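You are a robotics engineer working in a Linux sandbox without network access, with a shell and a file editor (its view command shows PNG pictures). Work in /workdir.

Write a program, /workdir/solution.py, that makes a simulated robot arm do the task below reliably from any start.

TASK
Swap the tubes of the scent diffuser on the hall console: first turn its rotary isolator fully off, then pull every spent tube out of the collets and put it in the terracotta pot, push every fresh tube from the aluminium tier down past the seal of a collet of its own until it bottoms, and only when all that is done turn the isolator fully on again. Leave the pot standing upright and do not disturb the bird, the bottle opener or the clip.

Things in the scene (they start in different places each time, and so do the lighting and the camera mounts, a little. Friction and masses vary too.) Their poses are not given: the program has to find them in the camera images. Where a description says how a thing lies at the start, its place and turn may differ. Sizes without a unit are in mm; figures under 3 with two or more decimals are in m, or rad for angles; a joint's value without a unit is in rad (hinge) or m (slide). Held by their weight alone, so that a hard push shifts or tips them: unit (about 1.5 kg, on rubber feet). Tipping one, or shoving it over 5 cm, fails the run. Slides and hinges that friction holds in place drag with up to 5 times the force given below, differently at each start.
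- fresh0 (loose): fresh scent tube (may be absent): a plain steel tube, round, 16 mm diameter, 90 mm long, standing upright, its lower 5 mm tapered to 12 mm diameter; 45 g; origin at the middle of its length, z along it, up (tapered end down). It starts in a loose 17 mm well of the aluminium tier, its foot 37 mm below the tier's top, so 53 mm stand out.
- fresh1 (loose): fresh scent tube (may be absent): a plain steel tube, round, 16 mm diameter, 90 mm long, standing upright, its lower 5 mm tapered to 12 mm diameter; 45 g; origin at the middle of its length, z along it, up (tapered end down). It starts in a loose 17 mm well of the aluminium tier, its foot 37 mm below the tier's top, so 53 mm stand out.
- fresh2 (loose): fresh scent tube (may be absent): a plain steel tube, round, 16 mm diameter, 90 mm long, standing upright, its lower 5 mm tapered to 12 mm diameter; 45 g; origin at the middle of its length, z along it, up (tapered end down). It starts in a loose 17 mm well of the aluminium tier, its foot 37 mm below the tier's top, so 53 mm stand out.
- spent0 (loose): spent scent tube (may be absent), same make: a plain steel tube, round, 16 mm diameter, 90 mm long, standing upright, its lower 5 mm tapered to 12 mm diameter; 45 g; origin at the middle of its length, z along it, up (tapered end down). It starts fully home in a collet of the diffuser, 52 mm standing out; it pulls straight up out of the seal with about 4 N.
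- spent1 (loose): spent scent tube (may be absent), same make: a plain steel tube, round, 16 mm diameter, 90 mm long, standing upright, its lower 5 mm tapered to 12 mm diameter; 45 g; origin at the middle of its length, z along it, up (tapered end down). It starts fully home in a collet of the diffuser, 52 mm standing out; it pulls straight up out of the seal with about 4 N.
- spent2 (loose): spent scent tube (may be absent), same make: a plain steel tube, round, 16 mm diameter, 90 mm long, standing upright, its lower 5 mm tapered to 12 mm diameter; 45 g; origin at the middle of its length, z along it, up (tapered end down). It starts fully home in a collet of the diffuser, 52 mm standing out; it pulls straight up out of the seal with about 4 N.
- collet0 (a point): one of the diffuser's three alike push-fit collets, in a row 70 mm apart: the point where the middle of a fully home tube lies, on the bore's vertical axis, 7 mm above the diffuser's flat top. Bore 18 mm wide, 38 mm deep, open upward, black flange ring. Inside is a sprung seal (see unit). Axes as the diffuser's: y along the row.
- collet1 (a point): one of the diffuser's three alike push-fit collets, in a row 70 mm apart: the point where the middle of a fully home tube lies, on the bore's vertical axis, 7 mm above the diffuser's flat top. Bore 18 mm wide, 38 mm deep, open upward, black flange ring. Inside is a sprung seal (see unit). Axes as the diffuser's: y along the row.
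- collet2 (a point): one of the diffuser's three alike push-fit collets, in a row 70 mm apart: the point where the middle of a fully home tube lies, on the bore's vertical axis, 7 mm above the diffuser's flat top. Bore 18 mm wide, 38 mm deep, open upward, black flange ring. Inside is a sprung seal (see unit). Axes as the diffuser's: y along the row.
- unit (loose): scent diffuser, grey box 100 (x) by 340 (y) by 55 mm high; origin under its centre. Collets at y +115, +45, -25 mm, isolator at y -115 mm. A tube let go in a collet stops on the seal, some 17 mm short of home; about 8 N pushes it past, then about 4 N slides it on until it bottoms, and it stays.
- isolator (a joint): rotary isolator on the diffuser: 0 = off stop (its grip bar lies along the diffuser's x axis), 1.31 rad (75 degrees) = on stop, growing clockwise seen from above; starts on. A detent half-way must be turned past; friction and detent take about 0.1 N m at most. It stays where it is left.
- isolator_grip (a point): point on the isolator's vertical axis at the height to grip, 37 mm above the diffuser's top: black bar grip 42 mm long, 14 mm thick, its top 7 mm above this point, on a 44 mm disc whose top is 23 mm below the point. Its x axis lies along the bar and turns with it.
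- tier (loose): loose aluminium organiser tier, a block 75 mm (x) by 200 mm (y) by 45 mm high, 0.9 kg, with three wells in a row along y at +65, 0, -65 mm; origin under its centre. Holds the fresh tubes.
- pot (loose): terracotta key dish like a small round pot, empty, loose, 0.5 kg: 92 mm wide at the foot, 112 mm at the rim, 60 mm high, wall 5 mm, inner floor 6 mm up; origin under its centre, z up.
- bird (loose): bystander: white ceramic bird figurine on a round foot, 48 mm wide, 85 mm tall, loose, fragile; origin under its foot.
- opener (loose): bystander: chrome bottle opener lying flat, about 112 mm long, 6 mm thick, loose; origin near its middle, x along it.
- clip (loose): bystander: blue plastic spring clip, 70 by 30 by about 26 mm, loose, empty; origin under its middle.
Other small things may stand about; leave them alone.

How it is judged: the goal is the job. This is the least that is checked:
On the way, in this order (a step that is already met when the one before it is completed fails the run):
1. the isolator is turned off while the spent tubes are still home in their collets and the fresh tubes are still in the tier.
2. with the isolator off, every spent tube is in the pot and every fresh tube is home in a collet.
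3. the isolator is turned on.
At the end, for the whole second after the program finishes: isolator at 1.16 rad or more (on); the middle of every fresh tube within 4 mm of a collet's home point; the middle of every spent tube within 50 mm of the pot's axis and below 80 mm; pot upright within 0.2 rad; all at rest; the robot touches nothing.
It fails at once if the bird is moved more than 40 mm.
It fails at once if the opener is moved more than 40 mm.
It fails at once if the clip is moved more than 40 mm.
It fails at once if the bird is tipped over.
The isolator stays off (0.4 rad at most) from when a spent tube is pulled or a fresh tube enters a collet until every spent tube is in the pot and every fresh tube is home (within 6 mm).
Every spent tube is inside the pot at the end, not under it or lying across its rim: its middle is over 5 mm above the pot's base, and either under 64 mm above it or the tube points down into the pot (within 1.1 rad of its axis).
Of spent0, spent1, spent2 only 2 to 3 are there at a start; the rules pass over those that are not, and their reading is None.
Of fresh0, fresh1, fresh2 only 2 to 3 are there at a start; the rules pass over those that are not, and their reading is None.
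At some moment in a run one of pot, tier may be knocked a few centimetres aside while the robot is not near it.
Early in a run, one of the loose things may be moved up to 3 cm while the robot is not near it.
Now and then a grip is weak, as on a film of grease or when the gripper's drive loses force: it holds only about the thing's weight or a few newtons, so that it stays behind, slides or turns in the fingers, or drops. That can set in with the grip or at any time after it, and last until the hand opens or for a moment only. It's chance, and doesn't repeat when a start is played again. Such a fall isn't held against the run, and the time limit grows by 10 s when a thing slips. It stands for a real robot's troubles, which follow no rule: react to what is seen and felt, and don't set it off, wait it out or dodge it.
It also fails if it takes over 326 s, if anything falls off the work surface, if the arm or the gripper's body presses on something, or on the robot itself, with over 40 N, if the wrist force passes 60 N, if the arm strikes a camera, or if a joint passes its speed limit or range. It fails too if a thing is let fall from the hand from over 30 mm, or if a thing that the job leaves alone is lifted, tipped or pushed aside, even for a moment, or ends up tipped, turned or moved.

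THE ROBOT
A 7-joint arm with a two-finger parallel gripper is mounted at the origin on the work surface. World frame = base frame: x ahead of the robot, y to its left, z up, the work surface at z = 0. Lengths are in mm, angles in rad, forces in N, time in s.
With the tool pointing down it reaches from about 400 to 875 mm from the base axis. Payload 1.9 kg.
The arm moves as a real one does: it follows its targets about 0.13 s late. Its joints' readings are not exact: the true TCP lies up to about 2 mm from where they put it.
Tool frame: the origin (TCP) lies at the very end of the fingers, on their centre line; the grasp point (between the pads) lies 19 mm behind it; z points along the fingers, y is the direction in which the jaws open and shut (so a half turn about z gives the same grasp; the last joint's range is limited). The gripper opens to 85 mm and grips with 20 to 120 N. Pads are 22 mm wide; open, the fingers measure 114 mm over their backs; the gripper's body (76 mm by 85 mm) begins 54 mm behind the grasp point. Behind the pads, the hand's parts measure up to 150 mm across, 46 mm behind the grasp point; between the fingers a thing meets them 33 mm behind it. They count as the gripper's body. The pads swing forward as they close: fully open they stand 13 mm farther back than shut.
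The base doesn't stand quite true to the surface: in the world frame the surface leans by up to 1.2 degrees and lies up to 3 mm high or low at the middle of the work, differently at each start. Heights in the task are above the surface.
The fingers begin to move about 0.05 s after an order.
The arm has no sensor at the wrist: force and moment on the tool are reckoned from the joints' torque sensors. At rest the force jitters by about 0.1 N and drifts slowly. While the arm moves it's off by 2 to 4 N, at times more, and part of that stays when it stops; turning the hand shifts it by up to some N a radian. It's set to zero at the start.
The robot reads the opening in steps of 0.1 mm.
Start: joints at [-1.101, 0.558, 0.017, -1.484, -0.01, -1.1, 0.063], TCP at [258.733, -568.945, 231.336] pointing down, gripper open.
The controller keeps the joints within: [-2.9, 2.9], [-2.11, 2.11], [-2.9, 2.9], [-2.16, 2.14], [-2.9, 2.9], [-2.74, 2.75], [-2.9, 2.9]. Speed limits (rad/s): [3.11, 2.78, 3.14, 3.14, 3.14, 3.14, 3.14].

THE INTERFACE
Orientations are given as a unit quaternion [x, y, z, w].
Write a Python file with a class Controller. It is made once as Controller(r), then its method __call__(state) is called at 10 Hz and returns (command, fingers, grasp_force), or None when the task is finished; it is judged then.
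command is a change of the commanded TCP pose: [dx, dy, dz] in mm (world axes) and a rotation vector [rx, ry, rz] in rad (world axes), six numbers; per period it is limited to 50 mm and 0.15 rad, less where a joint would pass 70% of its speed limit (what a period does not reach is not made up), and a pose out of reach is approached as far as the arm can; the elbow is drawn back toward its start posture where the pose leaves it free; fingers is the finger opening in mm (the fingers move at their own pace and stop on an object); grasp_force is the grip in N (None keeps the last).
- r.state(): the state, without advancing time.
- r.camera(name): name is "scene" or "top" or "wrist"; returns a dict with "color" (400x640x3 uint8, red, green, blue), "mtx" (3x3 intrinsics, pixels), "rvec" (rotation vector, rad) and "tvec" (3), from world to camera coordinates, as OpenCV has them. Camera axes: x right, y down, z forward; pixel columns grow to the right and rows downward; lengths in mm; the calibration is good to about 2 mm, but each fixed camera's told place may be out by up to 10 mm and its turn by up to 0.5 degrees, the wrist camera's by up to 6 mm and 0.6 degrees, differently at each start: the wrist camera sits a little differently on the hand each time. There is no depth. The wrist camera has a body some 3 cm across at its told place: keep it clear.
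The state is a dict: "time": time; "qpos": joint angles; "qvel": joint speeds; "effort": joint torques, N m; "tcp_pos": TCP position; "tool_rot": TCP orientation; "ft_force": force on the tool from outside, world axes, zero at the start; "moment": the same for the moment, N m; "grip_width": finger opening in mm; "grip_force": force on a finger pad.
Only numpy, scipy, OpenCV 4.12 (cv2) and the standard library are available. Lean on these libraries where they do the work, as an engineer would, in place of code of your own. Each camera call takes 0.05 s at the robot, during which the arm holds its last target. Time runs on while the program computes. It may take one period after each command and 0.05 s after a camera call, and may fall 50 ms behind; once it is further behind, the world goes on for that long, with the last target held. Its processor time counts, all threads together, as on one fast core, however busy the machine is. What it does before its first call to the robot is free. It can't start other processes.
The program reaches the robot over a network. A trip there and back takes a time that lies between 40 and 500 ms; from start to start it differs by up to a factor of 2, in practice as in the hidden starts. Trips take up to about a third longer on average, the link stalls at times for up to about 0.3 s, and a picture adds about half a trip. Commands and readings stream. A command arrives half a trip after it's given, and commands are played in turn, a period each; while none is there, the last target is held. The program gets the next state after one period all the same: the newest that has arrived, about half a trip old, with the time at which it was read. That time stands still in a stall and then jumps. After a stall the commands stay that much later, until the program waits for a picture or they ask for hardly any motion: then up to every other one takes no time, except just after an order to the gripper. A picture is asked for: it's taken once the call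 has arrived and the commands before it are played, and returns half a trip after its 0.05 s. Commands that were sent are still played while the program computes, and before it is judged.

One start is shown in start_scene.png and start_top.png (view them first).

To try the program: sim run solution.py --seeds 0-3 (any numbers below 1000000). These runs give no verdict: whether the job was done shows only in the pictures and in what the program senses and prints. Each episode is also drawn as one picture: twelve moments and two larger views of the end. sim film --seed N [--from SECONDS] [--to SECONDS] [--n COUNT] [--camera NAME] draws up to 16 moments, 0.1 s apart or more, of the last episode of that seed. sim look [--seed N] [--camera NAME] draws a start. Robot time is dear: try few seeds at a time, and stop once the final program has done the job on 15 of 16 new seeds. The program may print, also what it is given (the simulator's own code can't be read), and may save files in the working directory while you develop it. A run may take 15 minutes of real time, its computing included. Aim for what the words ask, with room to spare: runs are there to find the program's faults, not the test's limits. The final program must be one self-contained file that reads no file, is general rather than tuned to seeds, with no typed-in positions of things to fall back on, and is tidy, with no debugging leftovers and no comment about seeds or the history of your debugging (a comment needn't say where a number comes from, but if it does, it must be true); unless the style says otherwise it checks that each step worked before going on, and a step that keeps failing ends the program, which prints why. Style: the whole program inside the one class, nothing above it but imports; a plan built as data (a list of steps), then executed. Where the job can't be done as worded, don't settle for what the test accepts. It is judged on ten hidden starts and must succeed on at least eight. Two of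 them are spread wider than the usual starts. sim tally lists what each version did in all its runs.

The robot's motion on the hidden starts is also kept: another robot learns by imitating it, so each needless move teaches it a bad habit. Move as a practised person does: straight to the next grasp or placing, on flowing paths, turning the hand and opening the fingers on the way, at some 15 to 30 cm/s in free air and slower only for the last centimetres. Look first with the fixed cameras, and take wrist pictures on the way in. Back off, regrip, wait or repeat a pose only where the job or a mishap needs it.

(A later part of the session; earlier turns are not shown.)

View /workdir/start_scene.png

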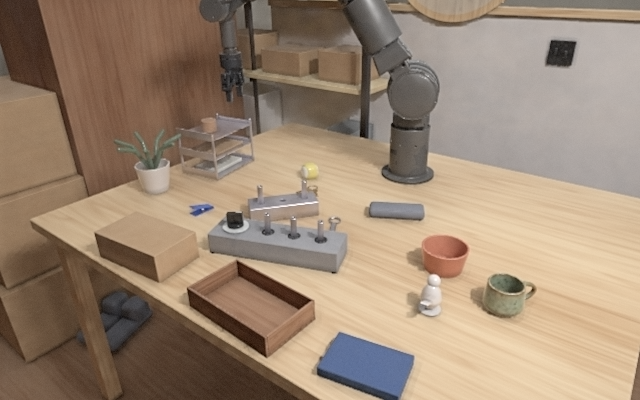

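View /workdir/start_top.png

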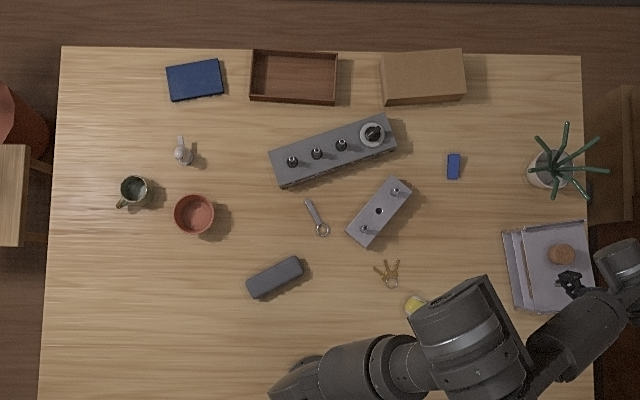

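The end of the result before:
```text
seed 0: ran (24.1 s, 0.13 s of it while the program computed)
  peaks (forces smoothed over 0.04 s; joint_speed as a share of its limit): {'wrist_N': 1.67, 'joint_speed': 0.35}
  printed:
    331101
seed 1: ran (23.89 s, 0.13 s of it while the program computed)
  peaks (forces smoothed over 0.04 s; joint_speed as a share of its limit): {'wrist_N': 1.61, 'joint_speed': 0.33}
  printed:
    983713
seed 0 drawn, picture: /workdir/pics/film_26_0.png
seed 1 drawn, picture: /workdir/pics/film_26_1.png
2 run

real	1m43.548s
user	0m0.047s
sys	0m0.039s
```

```bash
cd /workdir; python3 - <<'E'
import pickle,cv2,numpy as np
from scipy.spatial.transform import Rotation as R
np.set_printoptions(precision=2,suppress=True,linewidth=200)
for k,id in enumerate((331101,983713)):
    log,pics=pickle.load(open(f'data/fly_{id}.pkl','rb'))
    ims=[p[1]['color'][...,::-1] for p in pics if p[0]!='top'][1:]
    ims=(ims+[pics[-1][1]['color'][...,::-1]]*3)
    del ims[2]
    cv2.imwrite(f'm{k}.png',np.vstack([np.hstack(ims[3*i:3*i+3]) for i in range(4)]))
    for t,p,st in pics:
        if t=='top':continue
        Rm=cv2.Rodrigues(p['rvec'])[0];c=-Rm.T@p['tvec'];T=R.from_quat(st['tool_rot']).as_matrix()
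        print(t,st['time'],T.T@(c-st['tcp_pos']),R.from_matrix(T.T@Rm.T).as_rotvec()*100,st['grip_width'],st['qpos'])
for st,p,q in log[:130]: print(round(st['time'],2),p,st['tcp_pos']-p,(R.from_quat(st['tool_rot'])*R.from_quat(q).inv()).as_rotvec()*100,st['ft_force'],st['moment'],st['grip_width'])
E
```

View /workdir/m0.png

View /workdir/m1.png

```text
start 0.2667 [  76.8    -6.4  -142.59] [-23.58 -23.67 155.82] 85.35 [-1.1   0.56  0.02 -1.48 -0.01 -1.1   0.06]
iso 3.5 [  77.77   -4.63 -142.54] [-23.6  -23.67 155.7 ] 85.04999999999998 [-0.35  0.7   0.05 -1.23 -0.04 -1.22  1.19]
iso 4.175 [  77.38   -6.76 -154.4 ] [-23.22 -23.72 155.84] 40.05 [-0.34  0.77  0.05 -1.3  -0.04 -1.07  1.2 ]
iso 4.85 [  76.79   -6.51 -142.67] [-23.57 -23.71 155.81] 40.05 [-0.34  0.77  0.05 -1.31 -0.04 -1.06  1.2 ]
iso 7.2333 [  77.25   -5.57 -142.58] [-23.56 -23.56 155.84] 40.05 [-0.47  0.73  0.26 -1.38 -0.2  -1.06  0.  ]
col 7.9917 [  77.78    2.28 -144.15] [-23.4  -23.52 155.91] 31.95 [-0.31  0.73  0.21 -1.4  -0.17 -1.02  0.1 ]
col 8.6917 [  77.59    4.85 -142.63] [-23.48 -23.68 156.05] 31.95 [-0.2   0.73  0.18 -1.41 -0.14 -1.01  0.19]
col 9.3667 [  76.92    3.9  -142.96] [-23.49 -23.64 156.03] 31.95 [-0.08  0.75  0.17 -1.38 -0.13 -1.02  0.28]
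col 12.0583 [  75.77   -5.25 -142.9 ] [-23.64 -23.59 156.03] 16.049999999999997 [-0.28  0.72  0.32 -1.44 -0.24 -1.02 -1.23]
col 14.1083 [  76.18   -6.34 -142.57] [-23.7  -23.7  155.88] 0.0 [-0.31  0.71  0.37 -1.46 -0.28 -1.02 -2.3 ]
pot 18.1083 [  78.2    -7.16 -142.58] [-23.46 -23.68 155.2 ] 31.95 [ 0.7   0.43 -0.37 -1.87  0.2  -0.88  0.4 ]
tier 20.6917 [  75.59   -8.34 -142.85] [-23.54 -23.63 155.9 ] 31.95 [-0.28  0.54 -0.21 -1.65  0.13 -0.97 -0.36]
tier 21.4833 [  78.96  -12.43 -150.02] [-23.61 -23.31 155.67] 31.95 [-0.43  0.63 -0.16 -1.68  0.13 -0.85 -0.47]
tier 22.5833 [  76.51   -4.49 -142.41] [-23.56 -23.69 155.56] 31.95 [-0.22  0.6  -0.14 -1.74  0.11 -0.82 -0.23]
start 0.3 [  76.8    -6.4  -142.56] [-23.58 -23.67 155.82] 85.35 [-1.1   0.56  0.02 -1.48 -0.01 -1.1   0.06]
iso 3.8417 [  77.93   -4.23 -142.54] [-23.58 -23.67 155.92] 85.04999999999998 [-0.18  0.53  0.07 -1.53 -0.04 -1.08  1.03]
iso 4.5167 [  76.95   -7.14 -154.88] [-23.21 -23.83 155.81] 40.05 [-0.17  0.62  0.05 -1.6  -0.04 -0.92  1.03]
iso 5.2 [  76.9    -6.56 -142.57] [-23.57 -23.64 155.8 ] 40.05 [-0.16  0.62  0.04 -1.61 -0.03 -0.91  1.02]
iso 7.5833 [  76.68   -6.07 -141.91] [-23.74 -23.68 155.71] 40.05 [-0.3   0.59  0.23 -1.67 -0.16 -0.91 -0.18]
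col 8.3833 [  77.6     3.32 -144.07] [-23.46 -23.54 155.9 ] 31.95 [-0.11  0.57  0.17 -1.73 -0.12 -0.85 -0.07]
col 9.0667 [  76.81    4.29 -142.51] [-23.55 -23.71 156.03] 31.95 [ 0.03  0.56  0.14 -1.76 -0.1  -0.83  0.03]
col 9.75 [  77.25    3.78 -142.55] [-23.53 -23.68 156.04] 31.95 [ 0.17  0.56  0.11 -1.76 -0.08 -0.83  0.14]
col 12.4333 [  76.15   -7.36 -142.47] [-23.54 -23.79 155.87] 16.049999999999997 [-0.06  0.54  0.26 -1.8  -0.18 -0.83 -1.39]
col 14.5167 [  75.46   -6.05 -142.68] [-23.81 -23.72 155.88] 0.0 [-0.09  0.54  0.31 -1.81 -0.21 -0.84 -2.46]
pot 18.5333 [  78.63   -5.65 -143.56] [-23.19 -23.42 155.47] 31.95 [ 0.75  0.43 -0.38 -1.86  0.2  -0.88  0.11]
tier 20.6083 [  75.64   -9.36 -142.68] [-23.74 -23.66 155.84] 31.95 [ 0.    0.41 -0.33 -1.89  0.17 -0.87 -0.58]
tier 21.4 [  81.15  -11.77 -150.42] [-23.8  -23.29 155.46] 31.95 [-0.18  0.51 -0.28 -1.94  0.19 -0.72 -0.75]
tier 22.375 [  72.94   -0.07 -142.02] [-23.76 -23.79 155.76] 31.95 [ 0.08  0.5  -0.26 -1.95  0.2  -0.71 -0.48]
0.0 [ 259.46 -567.53  230.41] [-0.83 -1.08  0.  ] [ 0.  0. -0.] [0. 0. 0.] [ 0.   -0.01  0.  ] 85.35
0.55 [ 261.93 -564.29  230.4 ] [-3.26 -4.41  0.88] [-0.12 -0.06 -0.01] [-0.57  0.34 -0.51] [ 0.07  0.02 -0.04] 85.35
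0.65 [ 266.02 -558.94  230.4 ] [-7.35 -9.77  0.89] [-0.12 -0.06 -0.02] [-0.46  0.37 -0.58] [ 0.06  0.02 -0.03] 85.04999999999998
0.75 [ 271.7  -551.51  230.39] [-12.99 -17.21   1.26] [-0.17 -0.08 -0.14] [-1.54  0.45 -1.32] [ 0.1   0.07 -0.09] 85.04999999999998
0.86 [ 278.9  -542.08  230.38] [-17.69 -24.76   2.42] [-0.34 -0.17 -0.28] [-1.77 -0.07 -0.07] [ 0.    0.06 -0.12] 85.04999999999998
0.93 [ 287.56 -530.75  230.37] [-23.19 -32.03   2.08] [-0.32 -0.16 -0.16] [-1.87  0.98 -0.02] [ 0.02  0.06 -0.11] 85.04999999999998
1.05 [ 297.6  -517.61  230.36] [-26.37 -36.51   1.47] [-0.23 -0.1   0.09] [-0.28 -1.75  0.53] [-0.1  -0.   -0.04] 85.04999999999998
1.16 [ 308.91 -502.8   230.35] [-30.68 -41.47   1.34] [-0.27  0.06  0.12] [ 0.04 -0.54 -0.06] [-0.02  0.    0.01] 85.04999999999998
1.25 [ 321.39 -486.47  230.33] [-35.96 -47.85   1.38] [-0.32  0.15  0.09] [-0.49 -0.51  0.69] [-0.07  0.03 -0.01] 85.04999999999998
1.36 [ 334.92 -468.76  230.32] [-38.48 -51.28   1.29] [-0.23  0.01 -0.02] [-1.54 -0.52  0.89] [-0.09  0.04 -0.12] 85.04999999999998
1.45 [ 349.37 -449.85  230.3 ] [-42.7  -56.83   1.27] [-0.21 -0.01 -0.04] [-0.49 -0.47 -0.44] [ 0.01  0.02 -0.04] 85.04999999999998
1.56 [ 364.6  -429.91  230.28] [-44.71 -59.47   1.33] [-0.22 -0.02 -0.05] [0.66 0.6  0.43] [-0.02 -0.02  0.08] 85.04999999999998
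1.65 [ 380.47 -409.15  230.26] [-48.69 -64.71   1.44] [-0.22 -0.03 -0.  ] [-0.75 -0.58  0.17] [-0.03  0.02 -0.06] 85.04999999999998
1.75 [ 396.81 -387.77  230.24] [-51.65 -68.57   1.48] [-0.24 -0.03 -0.07] [-1.26 -1.15 -0.39] [-0.    0.05 -0.1 ] 85.04999999999998
1.86 [ 413.47 -365.95  230.22] [-52.45 -69.43   1.48] [-0.23 -0.03 -0.13] [-1.71 -0.21  0.21] [-0.02  0.04 -0.14] 85.04999999999998
1.94 [ 430.3  -343.93  230.2 ] [-56.59 -74.59   1.58] [-0.24 -0.04 -0.23] [0.33 0.41 1.09] [-0.09 -0.02  0.03] 85.04999999999998
2.05 [ 447.13 -321.91  230.18] [-56.64 -74.14   1.72] [-0.24 -0.06 -0.45] [ 0.16 -0.72 -1.01] [0.07 0.01 0.  ] 85.04999999999998
2.15 [ 463.79 -300.1   230.16] [-57.67 -74.91   1.83] [-0.24 -0.07 -0.75] [-0.99  0.4  -1.  ] [ 0.09  0.04 -0.08] 85.04999999999998
2.25 [ 480.13 -278.71  230.14] [-58.22 -75.1    1.93] [-0.22 -0.09 -1.1 ] [0.53 1.7  0.12] [ 0.03 -0.01  0.07] 85.04999999999998
2.36 [ 495.99 -257.95  230.13] [-55.53 -71.59   1.84] [-0.05 -0.2  -1.2 ] [ 0.06 -0.14 -0.5 ] [0.05 0.01 0.  ] 85.04999999999998
2.45 [ 511.22 -238.02  230.11] [-55.47 -70.67   1.64] [ 0.12 -0.29 -1.27] [ 0.22  0.06 -0.84] [ 0.08 -0.01  0.01] 85.04999999999998
2.55 [ 525.67 -219.11  230.09] [-54.74 -66.65   1.42] [ 0.32 -0.38 -1.38] [ 0.46 -0.02  0.31] [-0.03 -0.02  0.03] 85.04999999999998
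2.65 [ 539.21 -201.4   230.07] [-53.97 -62.82   1.31] [ 0.26 -0.42 -1.32] [-0.16 -0.62  0.44] [-0.05 -0.01 -0.03] 85.04999999999998
2.75 [ 551.69 -185.06  230.06] [-51.1  -59.13   1.67] [ 0.25 -0.45 -1.28] [ 0.58 -0.2  -1.07] [ 0.1  -0.01  0.04] 85.04999999999998
2.85 [ 563.   -170.25  230.05] [-47.72 -54.83   1.56] [ 0.27 -0.41 -1.23] [-0.49 -0.65  0.49] [-0.05 -0.   -0.06] 85.04999999999998
2.95 [ 573.04 -157.12  230.03] [-43.98 -49.94   1.44] [ 0.29 -0.37 -1.19] [-1.81 -0.22  0.81] [-0.07  0.04 -0.16] 85.04999999999998
3.06 [ 581.7  -145.78  230.02] [-38.81 -43.25   1.4 ] [ 0.3  -0.33 -1.14] [-0.16  0.62  1.03] [-0.06 -0.01 -0.02] 85.04999999999998
3.15 [ 588.9  -136.36  230.02] [-35.31 -38.72   1.39] [ 0.3  -0.32 -1.1 ] [ 0.34  1.19 -0.55] [0.09 0.   0.03] 85.04999999999998
3.26 [ 594.58 -128.93  230.01] [-28.8  -31.86   1.8 ] [ 0.12 -0.24 -0.81] [ 0.2  -0.21 -0.73] [0.07 0.   0.01] 85.04999999999998
3.36 [ 598.67 -123.57  230.  ] [-21.69 -25.29   1.6 ] [ 0.04 -0.23 -0.46] [-0.89  1.02  0.13] [ 0.03  0.   -0.08] 85.04999999999998
3.45 [ 601.14 -120.33  230.  ] [-16.16 -19.32   0.91] [ 0.01 -0.12 -0.26] [-0.17  0.43  0.62] [-0.04 -0.01 -0.03] 85.04999999999998
3.54 [ 601.97 -119.25  230.  ] [-10.73 -13.05   0.56] [-0.03 -0.05 -0.16] [ 1.3   1.37 -2.13] [ 0.21 -0.02  0.11] 85.04999999999998
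3.64 [ 601.97 -119.25  222.36] [-5.58 -6.94  8.21] [-0.07 -0.05 -0.09] [ 0.55 -0.28 -1.19] [ 0.09 -0.01  0.02] 85.04999999999998
3.94 [ 601.97 -119.25  202.36] [ 0.24  0.37 28.47] [-0.09 -0.09  0.13] [-0.62  1.38 -0.68] [ 0.1   0.03 -0.04] 85.04999999999998
4.05 [ 601.97 -119.25  177.64] [ 0.26  0.56 52.71] [-0.07 -0.01  0.15] [-1.01  1.44 -0.42] [ 0.1   0.03 -0.06] 76.19999999999999
4.14 [ 601.97 -119.25  157.64] [ 4.96  1.08 68.41] [-0.13 -0.98  0.31] [0.05 1.9  2.2 ] [ 0.02 -0.04 -0.03] 63.449999999999996
4.24 [ 601.97 -119.25  150.  ] [ 6.45  1.21 59.02] [-0.19 -1.24  0.36] [0.82 1.48 2.07] [-0.07 -0.03  0.08] 48.599999999999994
4.33 [ 601.97 -119.25  150.  ] [ 5.83  0.97 39.37] [-0.2  -0.96  0.32] [-1.29  1.72  1.12] [-0.06  0.03 -0.08] 40.05
4.61 [ 601.97 -119.25  150.  ] [ 2.21 -0.15  1.73] [-0.32 -0.03  0.3 ] [0.5  1.48 1.3 ] [-0.1  -0.02  0.08] 40.05
4.72 [ 601.97 -119.25  150.  ] [ 1.57 -0.91  1.17] [-0.43 -0.07  0.29] [0.62 2.04 0.95] [-0.03 -0.03  0.08] 40.05
4.82 [ 601.97 -119.25  150.  ] [ 0.99 -1.36  0.98] [-0.52 -0.03  0.32] [1.4  1.87 1.54] [-0.09 -0.04  0.14] 40.05
4.9 [ 601.97 -119.25  150.  ] [ 0.65 -0.86  0.82] [-0.34 -0.03  0.16] [1.32 1.44 2.15] [-0.13 -0.05  0.13] 40.05
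5.02 [ 601.97 -119.25  150.  ] [ 0.38 -0.64  0.81] [-0.27 -0.03 -0.79] [1.55 0.77 1.95] [-0.14 -0.06  0.13] 40.05
5.29 [ 601.97 -119.25  150.  ] [ 0.   -0.4   0.88] [-0.19 -0.04 -3.52] [1.57 1.38 2.21] [-0.15 -0.07  0.15] 40.05
5.38 [ 601.97 -119.25  150.  ] [-0.   -0.36  0.88] [-0.18 -0.04 -7.71] [1.57 1.38 2.42] [-0.16 -0.07  0.15] 40.05
5.5 [ 601.97 -119.25  150.  ] [-0.   -0.36  0.88] [ -0.18  -0.05 -12.56] [1.3  0.81 2.14] [-0.16 -0.06  0.12] 40.05
5.59 [ 601.97 -119.25  150.  ] [-0.13 -0.34  0.76] [ -0.18  -0.04 -17.87] [0.44 0.99 2.09] [-0.14 -0.03  0.07] 40.05
5.7 [ 601.97 -119.25  150.  ] [-0.87  2.11 -0.74] [  0.24   0.19 -22.22] [0.42 0.58 1.22] [-0.08 -0.03  0.04] 40.05
5.8 [ 601.97 -119.25  150.  ] [-0.79  2.73 -1.04] [  0.26   0.24 -25.9 ] [ 1.68 -0.7   0.82] [-0.08 -0.06  0.12] 40.05
5.89 [ 601.97 -119.25  150.  ] [-0.76  2.74 -0.95] [  0.26   0.22 -29.65] [1.05 1.39 0.41] [ 0.01 -0.04  0.13] 40.05
6.0 [ 601.97 -119.25  150.  ] [-0.79  2.69 -0.89] [  0.27   0.21 -31.34] [-0.14  0.8   0.75] [-0.03 -0.03  0.03] 40.05
6.1 [ 601.97 -119.25  150.  ] [-0.83  2.7  -0.91] [  0.3    0.22 -32.82] [ 2.29  2.4  -0.48] [ 0.1  -0.04  0.27] 40.05
6.2 [ 601.97 -119.25  150.  ] [-0.86  2.71 -0.93] [  0.32   0.22 -33.43] [0.41 3.07 0.36] [ 0.05 -0.03  0.17] 40.05
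6.29 [ 601.97 -119.25  150.  ] [-0.89  2.71 -0.94] [  0.34   0.23 -34.01] [ 1.03  3.89 -0.05] [ 0.11 -0.02  0.27] 40.05
6.39 [ 601.97 -119.25  150.  ] [-0.93  2.71 -0.95] [  0.37   0.23 -32.83] [1.27 3.55 1.71] [-0.   -0.13  0.29] 40.05
6.49 [ 601.97 -119.25  150.  ] [-0.97  2.72 -0.97] [  0.4    0.23 -30.76] [5.34 2.86 0.19] [ 0.06 -0.16  0.46] 40.05
6.59 [ 601.97 -119.25  150.  ] [-0.98  2.75 -0.98] [  0.43   0.23 -28.24] [4.37 4.6  0.48] [ 0.1  -0.15  0.52] 40.05
6.69 [ 601.97 -119.25  150.  ] [-1.   2.7 -1. ] [  0.45   0.23 -24.86] [2.85 5.53 1.45] [ 0.08 -0.17  0.52] 40.05
6.79 [ 601.97 -119.25  150.  ] [-0.97  2.75 -1.01] [  0.48   0.21 -20.56] [3.8  5.62 0.25] [ 0.14 -0.12  0.55] 40.05
6.89 [ 601.97 -119.25  150.  ] [-0.94  2.78 -1.02] [  0.51   0.19 -15.65] [3.14 6.31 0.21] [ 0.16 -0.1   0.58] 40.05
6.99 [ 601.97 -119.25  150.  ] [-0.91  2.79 -1.02] [  0.54   0.17 -10.31] [5.04 6.63 1.5 ] [ 0.14 -0.26  0.63] 40.05
7.1 [ 601.97 -119.25  150.  ] [-0.9   2.81 -1.03] [ 0.56  0.15 -5.26] [2.75 5.45 0.55] [ 0.14 -0.12  0.49] 40.05
7.19 [ 601.97 -119.25  150.  ] [-0.89  2.8  -1.02] [ 0.56  0.14 -2.38] [2.34 5.81 0.34] [ 0.15 -0.09  0.5 ] 40.05
7.3 [ 601.97 -119.25  150.  ] [-0.94  2.68 -1.02] [ 0.55  0.14 -0.45] [1.9  6.74 0.25] [ 0.2  -0.09  0.52] 40.05
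7.38 [ 600.92 -113.32  149.33] [-0.83 -5.41 -0.29] [0.23 0.24 0.03] [2.36 6.32 0.96] [ 0.16 -0.14  0.55] 40.05
7.67 [598.06 -97.09 147.5 ] [  2.18 -23.2    3.3 ] [-0.16  0.03  0.11] [ 2.31  7.32 -0.34] [ 0.2  -0.03  0.63] 40.05
7.78 [594.16 -74.94 145.  ] [  6.74 -43.98   6.12] [-0.06 -0.07  0.11] [2.55 6.33 0.7 ] [ 0.15 -0.13  0.58] 32.7
7.88 [590.25 -52.78 142.5 ] [ 12.02 -61.66   8.55] [-0.05 -0.42 -0.  ] [ 2.69  5.08 -0.2 ] [ 0.1  -0.04  0.53] 31.95
7.98 [587.39 -36.56 140.67] [ 15.86 -64.35   9.13] [-0.04 -0.84 -0.19] [4.69 4.55 1.99] [ 0.07 -0.29  0.49] 31.95
8.08 [586.34 -30.62 140.  ] [ 12.72 -50.72   7.04] [ 0.02 -0.62 -0.09] [2.48 6.22 0.48] [ 0.14 -0.1   0.57] 31.95
8.19 [585.18 -24.04 140.  ] [ 10.02 -33.59   4.92] [ 0.05 -0.66  0.17] [3.05 7.06 0.  ] [ 0.2  -0.08  0.58] 31.95
8.48 [582.14  -6.8  140.  ] [  5.95 -23.51   1.31] [ 0.01 -0.34  0.3 ] [2.55 6.96 0.58] [ 0.18 -0.11  0.58] 31.95
8.57 [578.39  14.5  140.  ] [  8.86 -44.71   0.98] [ 0.02 -0.27 -0.05] [2.63 6.03 0.22] [ 0.14 -0.09  0.56] 31.95
8.67 [575.35  31.73 140.  ] [ 10.55 -57.84   0.79] [ 0.01 -0.22 -0.38] [2.3  4.7  0.47] [ 0.07 -0.1   0.49] 31.95
8.78 [574.19  38.32 140.  ] [  8.8  -49.5    0.71] [-0.   -0.18 -0.5 ] [ 2.86  6.63 -0.35] [ 0.15 -0.06  0.63] 31.95
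8.88 [573.03  44.9  140.  ] [  6.7  -35.88   0.99] [ 0.03 -0.21 -0.24] [1.96 6.19 0.37] [ 0.17 -0.07  0.52] 31.95
9.17 [569.99  62.13 140.  ] [  4.54 -23.81   1.26] [ 0.01 -0.23  0.2 ] [3.11 4.47 0.72] [ 0.12 -0.14  0.39] 31.95
9.27 [566.23  83.44 140.  ] [  8.12 -45.1    1.21] [ 0.01 -0.23 -0.11] [2.94 5.01 0.04] [ 0.11 -0.08  0.48] 31.95
9.38 [563.19 100.67 140.  ] [  9.99 -56.67   1.08] [-0.01 -0.21 -0.5 ] [2.54 3.93 0.13] [ 0.06 -0.07  0.45] 31.95
9.46 [562.03 107.25 140.  ] [  8.93 -51.12   0.65] [-0.02 -0.13 -0.54] [3.58 5.19 0.03] [ 0.11 -0.11  0.52] 31.95
9.57 [562.09 106.9  140.  ] [  5.06 -28.95   0.2 ] [ 0.01 -0.04 -1.01] [ 3.11  5.87 -0.02] [ 0.16 -0.08  0.51] 31.95
9.84 [562.28 105.86 140.  ] [-1.1   1.18  0.31] [-0.02 -0.01 -2.79] [0.67 6.02 0.41] [ 0.17 -0.05  0.48] 31.95
9.94 [562.58 104.14 140.  ] [-1.46  2.5   0.34] [-0.03 -0.   -6.71] [ 0.26  6.07 -0.16] [0.16 0.01 0.5 ] 23.7
10.04 [563.   101.78 140.  ] [-1.97  4.    0.37] [ -0.05   0.01 -11.27] [1.33 6.25 0.18] [ 0.16 -0.05  0.54] 16.049999999999997
10.14 [563.51  98.83 140.  ] [-2.49  6.76  0.38] [ -0.05   0.01 -15.57] [2.59 6.57 0.82] [ 0.17 -0.13  0.56] 16.049999999999997
10.25 [564.13  95.36 140.  ] [-2.95  9.48  0.42] [ -0.05   0.   -19.5 ] [ 2.16  7.83 -1.06] [0.22 0.02 0.63] 16.049999999999997
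10.34 [564.82  91.42 140.  ] [-2.82 10.84  0.94] [  0.09  -0.07 -24.2 ] [2.14 8.33 0.05] [ 0.21 -0.05  0.71] 16.049999999999997
10.44 [565.58  87.1  140.  ] [-2.14 13.74  1.62] [  0.48  -0.16 -27.86] [2.07 9.82 0.7 ] [ 0.26 -0.11  0.8 ] 16.049999999999997
10.55 [566.4  82.5 140. ] [-2.16 14.87  1.77] [  0.49  -0.16 -29.96] [ 0.93 10.61 -0.96] [0.26 0.06 0.87] 16.049999999999997
10.65 [567.24  77.69 140.  ] [-2.52 15.76  1.67] [  0.48  -0.1  -32.09] [ 1.22 10.87 -0.23] [ 0.28 -0.    0.86] 16.049999999999997
10.74 [568.11  72.78 140.  ] [-2.74 16.76  1.65] [  0.49  -0.07 -34.38] [ 1.97 10.06  0.44] [ 0.27 -0.08  0.76] 16.049999999999997
10.84 [568.97  67.88 140.  ] [-2.8  17.12  1.64] [  0.5   -0.06 -35.26] [ 1.68 12.3  -0.19] [ 0.31 -0.03  0.89] 16.049999999999997
10.93 [569.82  63.07 140.  ] [-2.84 17.59  1.62] [  0.52  -0.05 -36.3 ] [-0.05 11.15 -1.22] [0.24 0.1  0.82] 16.049999999999997
11.04 [570.63  58.47 140.  ] [-2.6  16.94  1.59] [  0.55  -0.07 -34.91] [-0.11 13.02 -1.22] [0.28 0.09 0.91] 16.049999999999997
11.14 [571.39  54.15 140.  ] [-2.33 16.41  1.56] [  0.59  -0.1  -33.7 ] [-1.23 11.11 -1.05] [0.22 0.11 0.78] 16.049999999999997
11.24 [572.09  50.21 140.  ] [-1.95 15.57  1.55] [  0.63  -0.15 -31.82] [-2.39 11.04 -0.98] [0.22 0.12 0.78] 16.049999999999997
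11.34 [572.7   46.74 140.  ] [-1.5  14.46  1.52] [  0.68  -0.21 -29.31] [-1.89 13.72  0.68] [0.39 0.01 0.82] 16.049999999999997
11.44 [573.22  43.79 140.  ] [-0.98 13.1   1.51] [  0.72  -0.28 -26.23] [-3.07 11.34 -0.37] [0.27 0.09 0.73] 16.049999999999997
11.55 [573.64  41.43 140.  ] [-0.34 11.19  1.49] [  0.76  -0.36 -21.94] [-2.88 13.18  0.13] [0.33 0.07 0.73] 16.049999999999997
11.65 [573.94  39.71 140.  ] [0.22 9.42 1.47] [  0.79  -0.43 -17.99] [-3.43 11.35 -0.39] [0.25 0.1  0.64] 16.049999999999997
11.75 [574.12  38.67 140.  ] [0.79 7.46 1.49] [  0.81  -0.5  -13.69] [-3.96 13.33 -1.61] [0.2  0.15 0.69] 16.049999999999997
11.84 [574.19  38.32 140.  ] [1.1  5.54 1.52] [ 0.81 -0.54 -9.52] [-4.88  9.72  0.29] [0.26 0.12 0.62] 16.049999999999997
11.95 [574.19  38.32 140.  ] [1.19 4.39 1.52] [ 0.79 -0.57 -4.86] [-3.87 11.04 -0.29] [0.24 0.11 0.54] 16.049999999999997
12.04 [574.19  38.32 140.  ] [1.17 4.33 1.53] [ 0.77 -0.57 -1.96] [-3.65 11.48  0.13] [0.33 0.07 0.53] 16.049999999999997
12.14 [574.19  38.32 140.  ] [-0.02  0.37  1.52] [ 0.33 -0.3  -0.55] [-3.92 11.49 -0.2 ] [0.28 0.11 0.5 ] 16.049999999999997
12.25 [574.19  38.32 140.  ] [-1.82 -2.72  1.39] [-0.05 -0.03 -1.27] [-3.89 11.82  0.17] [0.32 0.1  0.51] 16.049999999999997
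12.53 [574.19  38.32 140.  ] [-0.42 -0.9   1.32] [ 0.07 -0.04 -4.21] [-5.35 10.59  1.93] [0.43 0.11 0.6 ] 16.049999999999997
12.64 [574.19  38.32 140.  ] [-0.28 -0.26  0.95] [ 0.17  0.03 -8.91] [-5.71 11.27  2.31] [0.49 0.11 0.63] 6.449999999999999
12.74 [574.19  38.32 140.  ] [-0.07 -0.46  0.97] [  0.16   0.02 -14.39] [-6.06 10.94  2.37] [0.47 0.13 0.66] 0.0
12.84 [574.19  38.32 140.  ] [-0.03 -0.62  0.92] [  0.12   0.03 -19.59] [-4.98 10.49  0.99] [0.35 0.11 0.53] 0.0
12.93 [574.19  38.32 140.  ] [-0.07 -0.63  0.9 ] [  0.11   0.05 -24.72] [-4.86 10.88  0.2 ] [0.3  0.13 0.49] 0.0
13.04 [574.19  38.32 140.  ] [-0.08 -0.3   0.89] [  0.17   0.09 -28.22] [-5.5   9.37  1.24] [0.33 0.14 0.47] 0.0
13.14 [574.19  38.32 140.  ] [0.59 1.87 0.81] [  0.58   0.14 -31.02] [-6.71  8.81  0.09] [0.24 0.18 0.51] 0.0
13.23 [574.19  38.32 140.  ] [2.22 2.45 1.06] [  0.66  -0.02 -33.15] [-7.31  9.86  0.3 ] [0.28 0.19 0.5 ] 0.0
13.33 [574.19  38.32 140.  ] [4.13 2.69 1.33] [  0.76  -0.2  -33.41] [-6.67  8.95 -0.08] [0.21 0.17 0.37] 0.0
13.43 [574.19  38.32 140.  ] [4.28 2.75 0.63] [  0.78  -0.12 -32.38] [-7.24  9.39  1.17] [0.33 0.22 0.31] 0.0
13.53 [574.19  38.32 140.  ] [ 3.72  2.68 -0.18] [  0.74   0.1  -30.14] [-6.96  7.99  0.14] [0.21 0.18 0.23] 0.0
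13.64 [574.19  38.32 140.  ] [ 3.66  2.69 -0.37] [  0.74   0.14 -25.93] [-7.85  7.39 -0.02] [0.18 0.2  0.23] 0.0
13.74 [574.19  38.32 140.  ] [ 3.69  2.69 -0.23] [  0.75   0.11 -21.64] [-8.34  8.26  0.15] [0.21 0.21 0.14] 0.0
13.83 [574.19  38.32 140.  ] [ 3.69  2.69 -0.2 ] [  0.75   0.1  -17.18] [-7.86  7.81 -0.59] [0.17 0.17 0.06] 0.0
13.94 [574.19  38.32 140.  ] [ 3.68  2.72 -0.21] [  0.75   0.09 -10.84] [-8.86  6.73 -1.11] [0.11 0.17 0.11] 0.0
14.03 [574.19  38.32 140.  ] [ 3.68  2.71 -0.21] [ 0.75  0.07 -6.09] [-8.9   6.56  0.49] [0.19 0.26 0.08] 0.0
14.13 [574.19  38.32 140.  ] [ 3.69  2.7  -0.2 ] [ 0.75  0.06 -2.55] [-8.49  6.69  0.52] [0.21 0.24 0.04] 0.0
14.24 [574.19  38.32 140.  ] [ 3.09  0.77 -0.28] [ 0.35  0.1  -0.57] [-7.04  7.75  0.44] [ 0.22  0.21 -0.13] 0.0
14.33 [573.94  38.56 140.1 ] [ 2.04 -1.4  -0.15] [-0.01  0.18  0.34] [-8.57  6.93  0.29] [ 0.2   0.24 -0.03] 0.0
14.61 [573.2   39.3  140.41] [-1.39 -1.99 -0.69] [-0.13  0.67  1.84] [-7.36  7.15 -0.72] [ 0.14  0.13 -0.11] 0.0
14.72 [571.98  40.51 140.92] [-0.73 -2.62 -1.33] [-0.02  0.75  4.01] [-6.8   6.78  0.01] [ 0.18  0.16 -0.09] 9.6
14.82 [570.28  42.21 141.63] [ 0.64 -4.35 -1.61] [-0.01  0.74  6.44] [-7.4   6.56 -0.19] [ 0.15  0.17 -0.06] 24.599999999999998
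14.91 [568.11  44.37 142.53] [ 3.1  -6.14 -1.6 ] [-0.03  0.59  9.25] [-8.83  7.63 -0.52] [ 0.17  0.17 -0.04] 31.95
15.01 [565.5   46.98 143.62] [ 5.38 -7.23 -2.18] [ 0.03  0.42 11.75] [-7.78  4.45 -0.64] [0.09 0.15 0.13] 31.95
```

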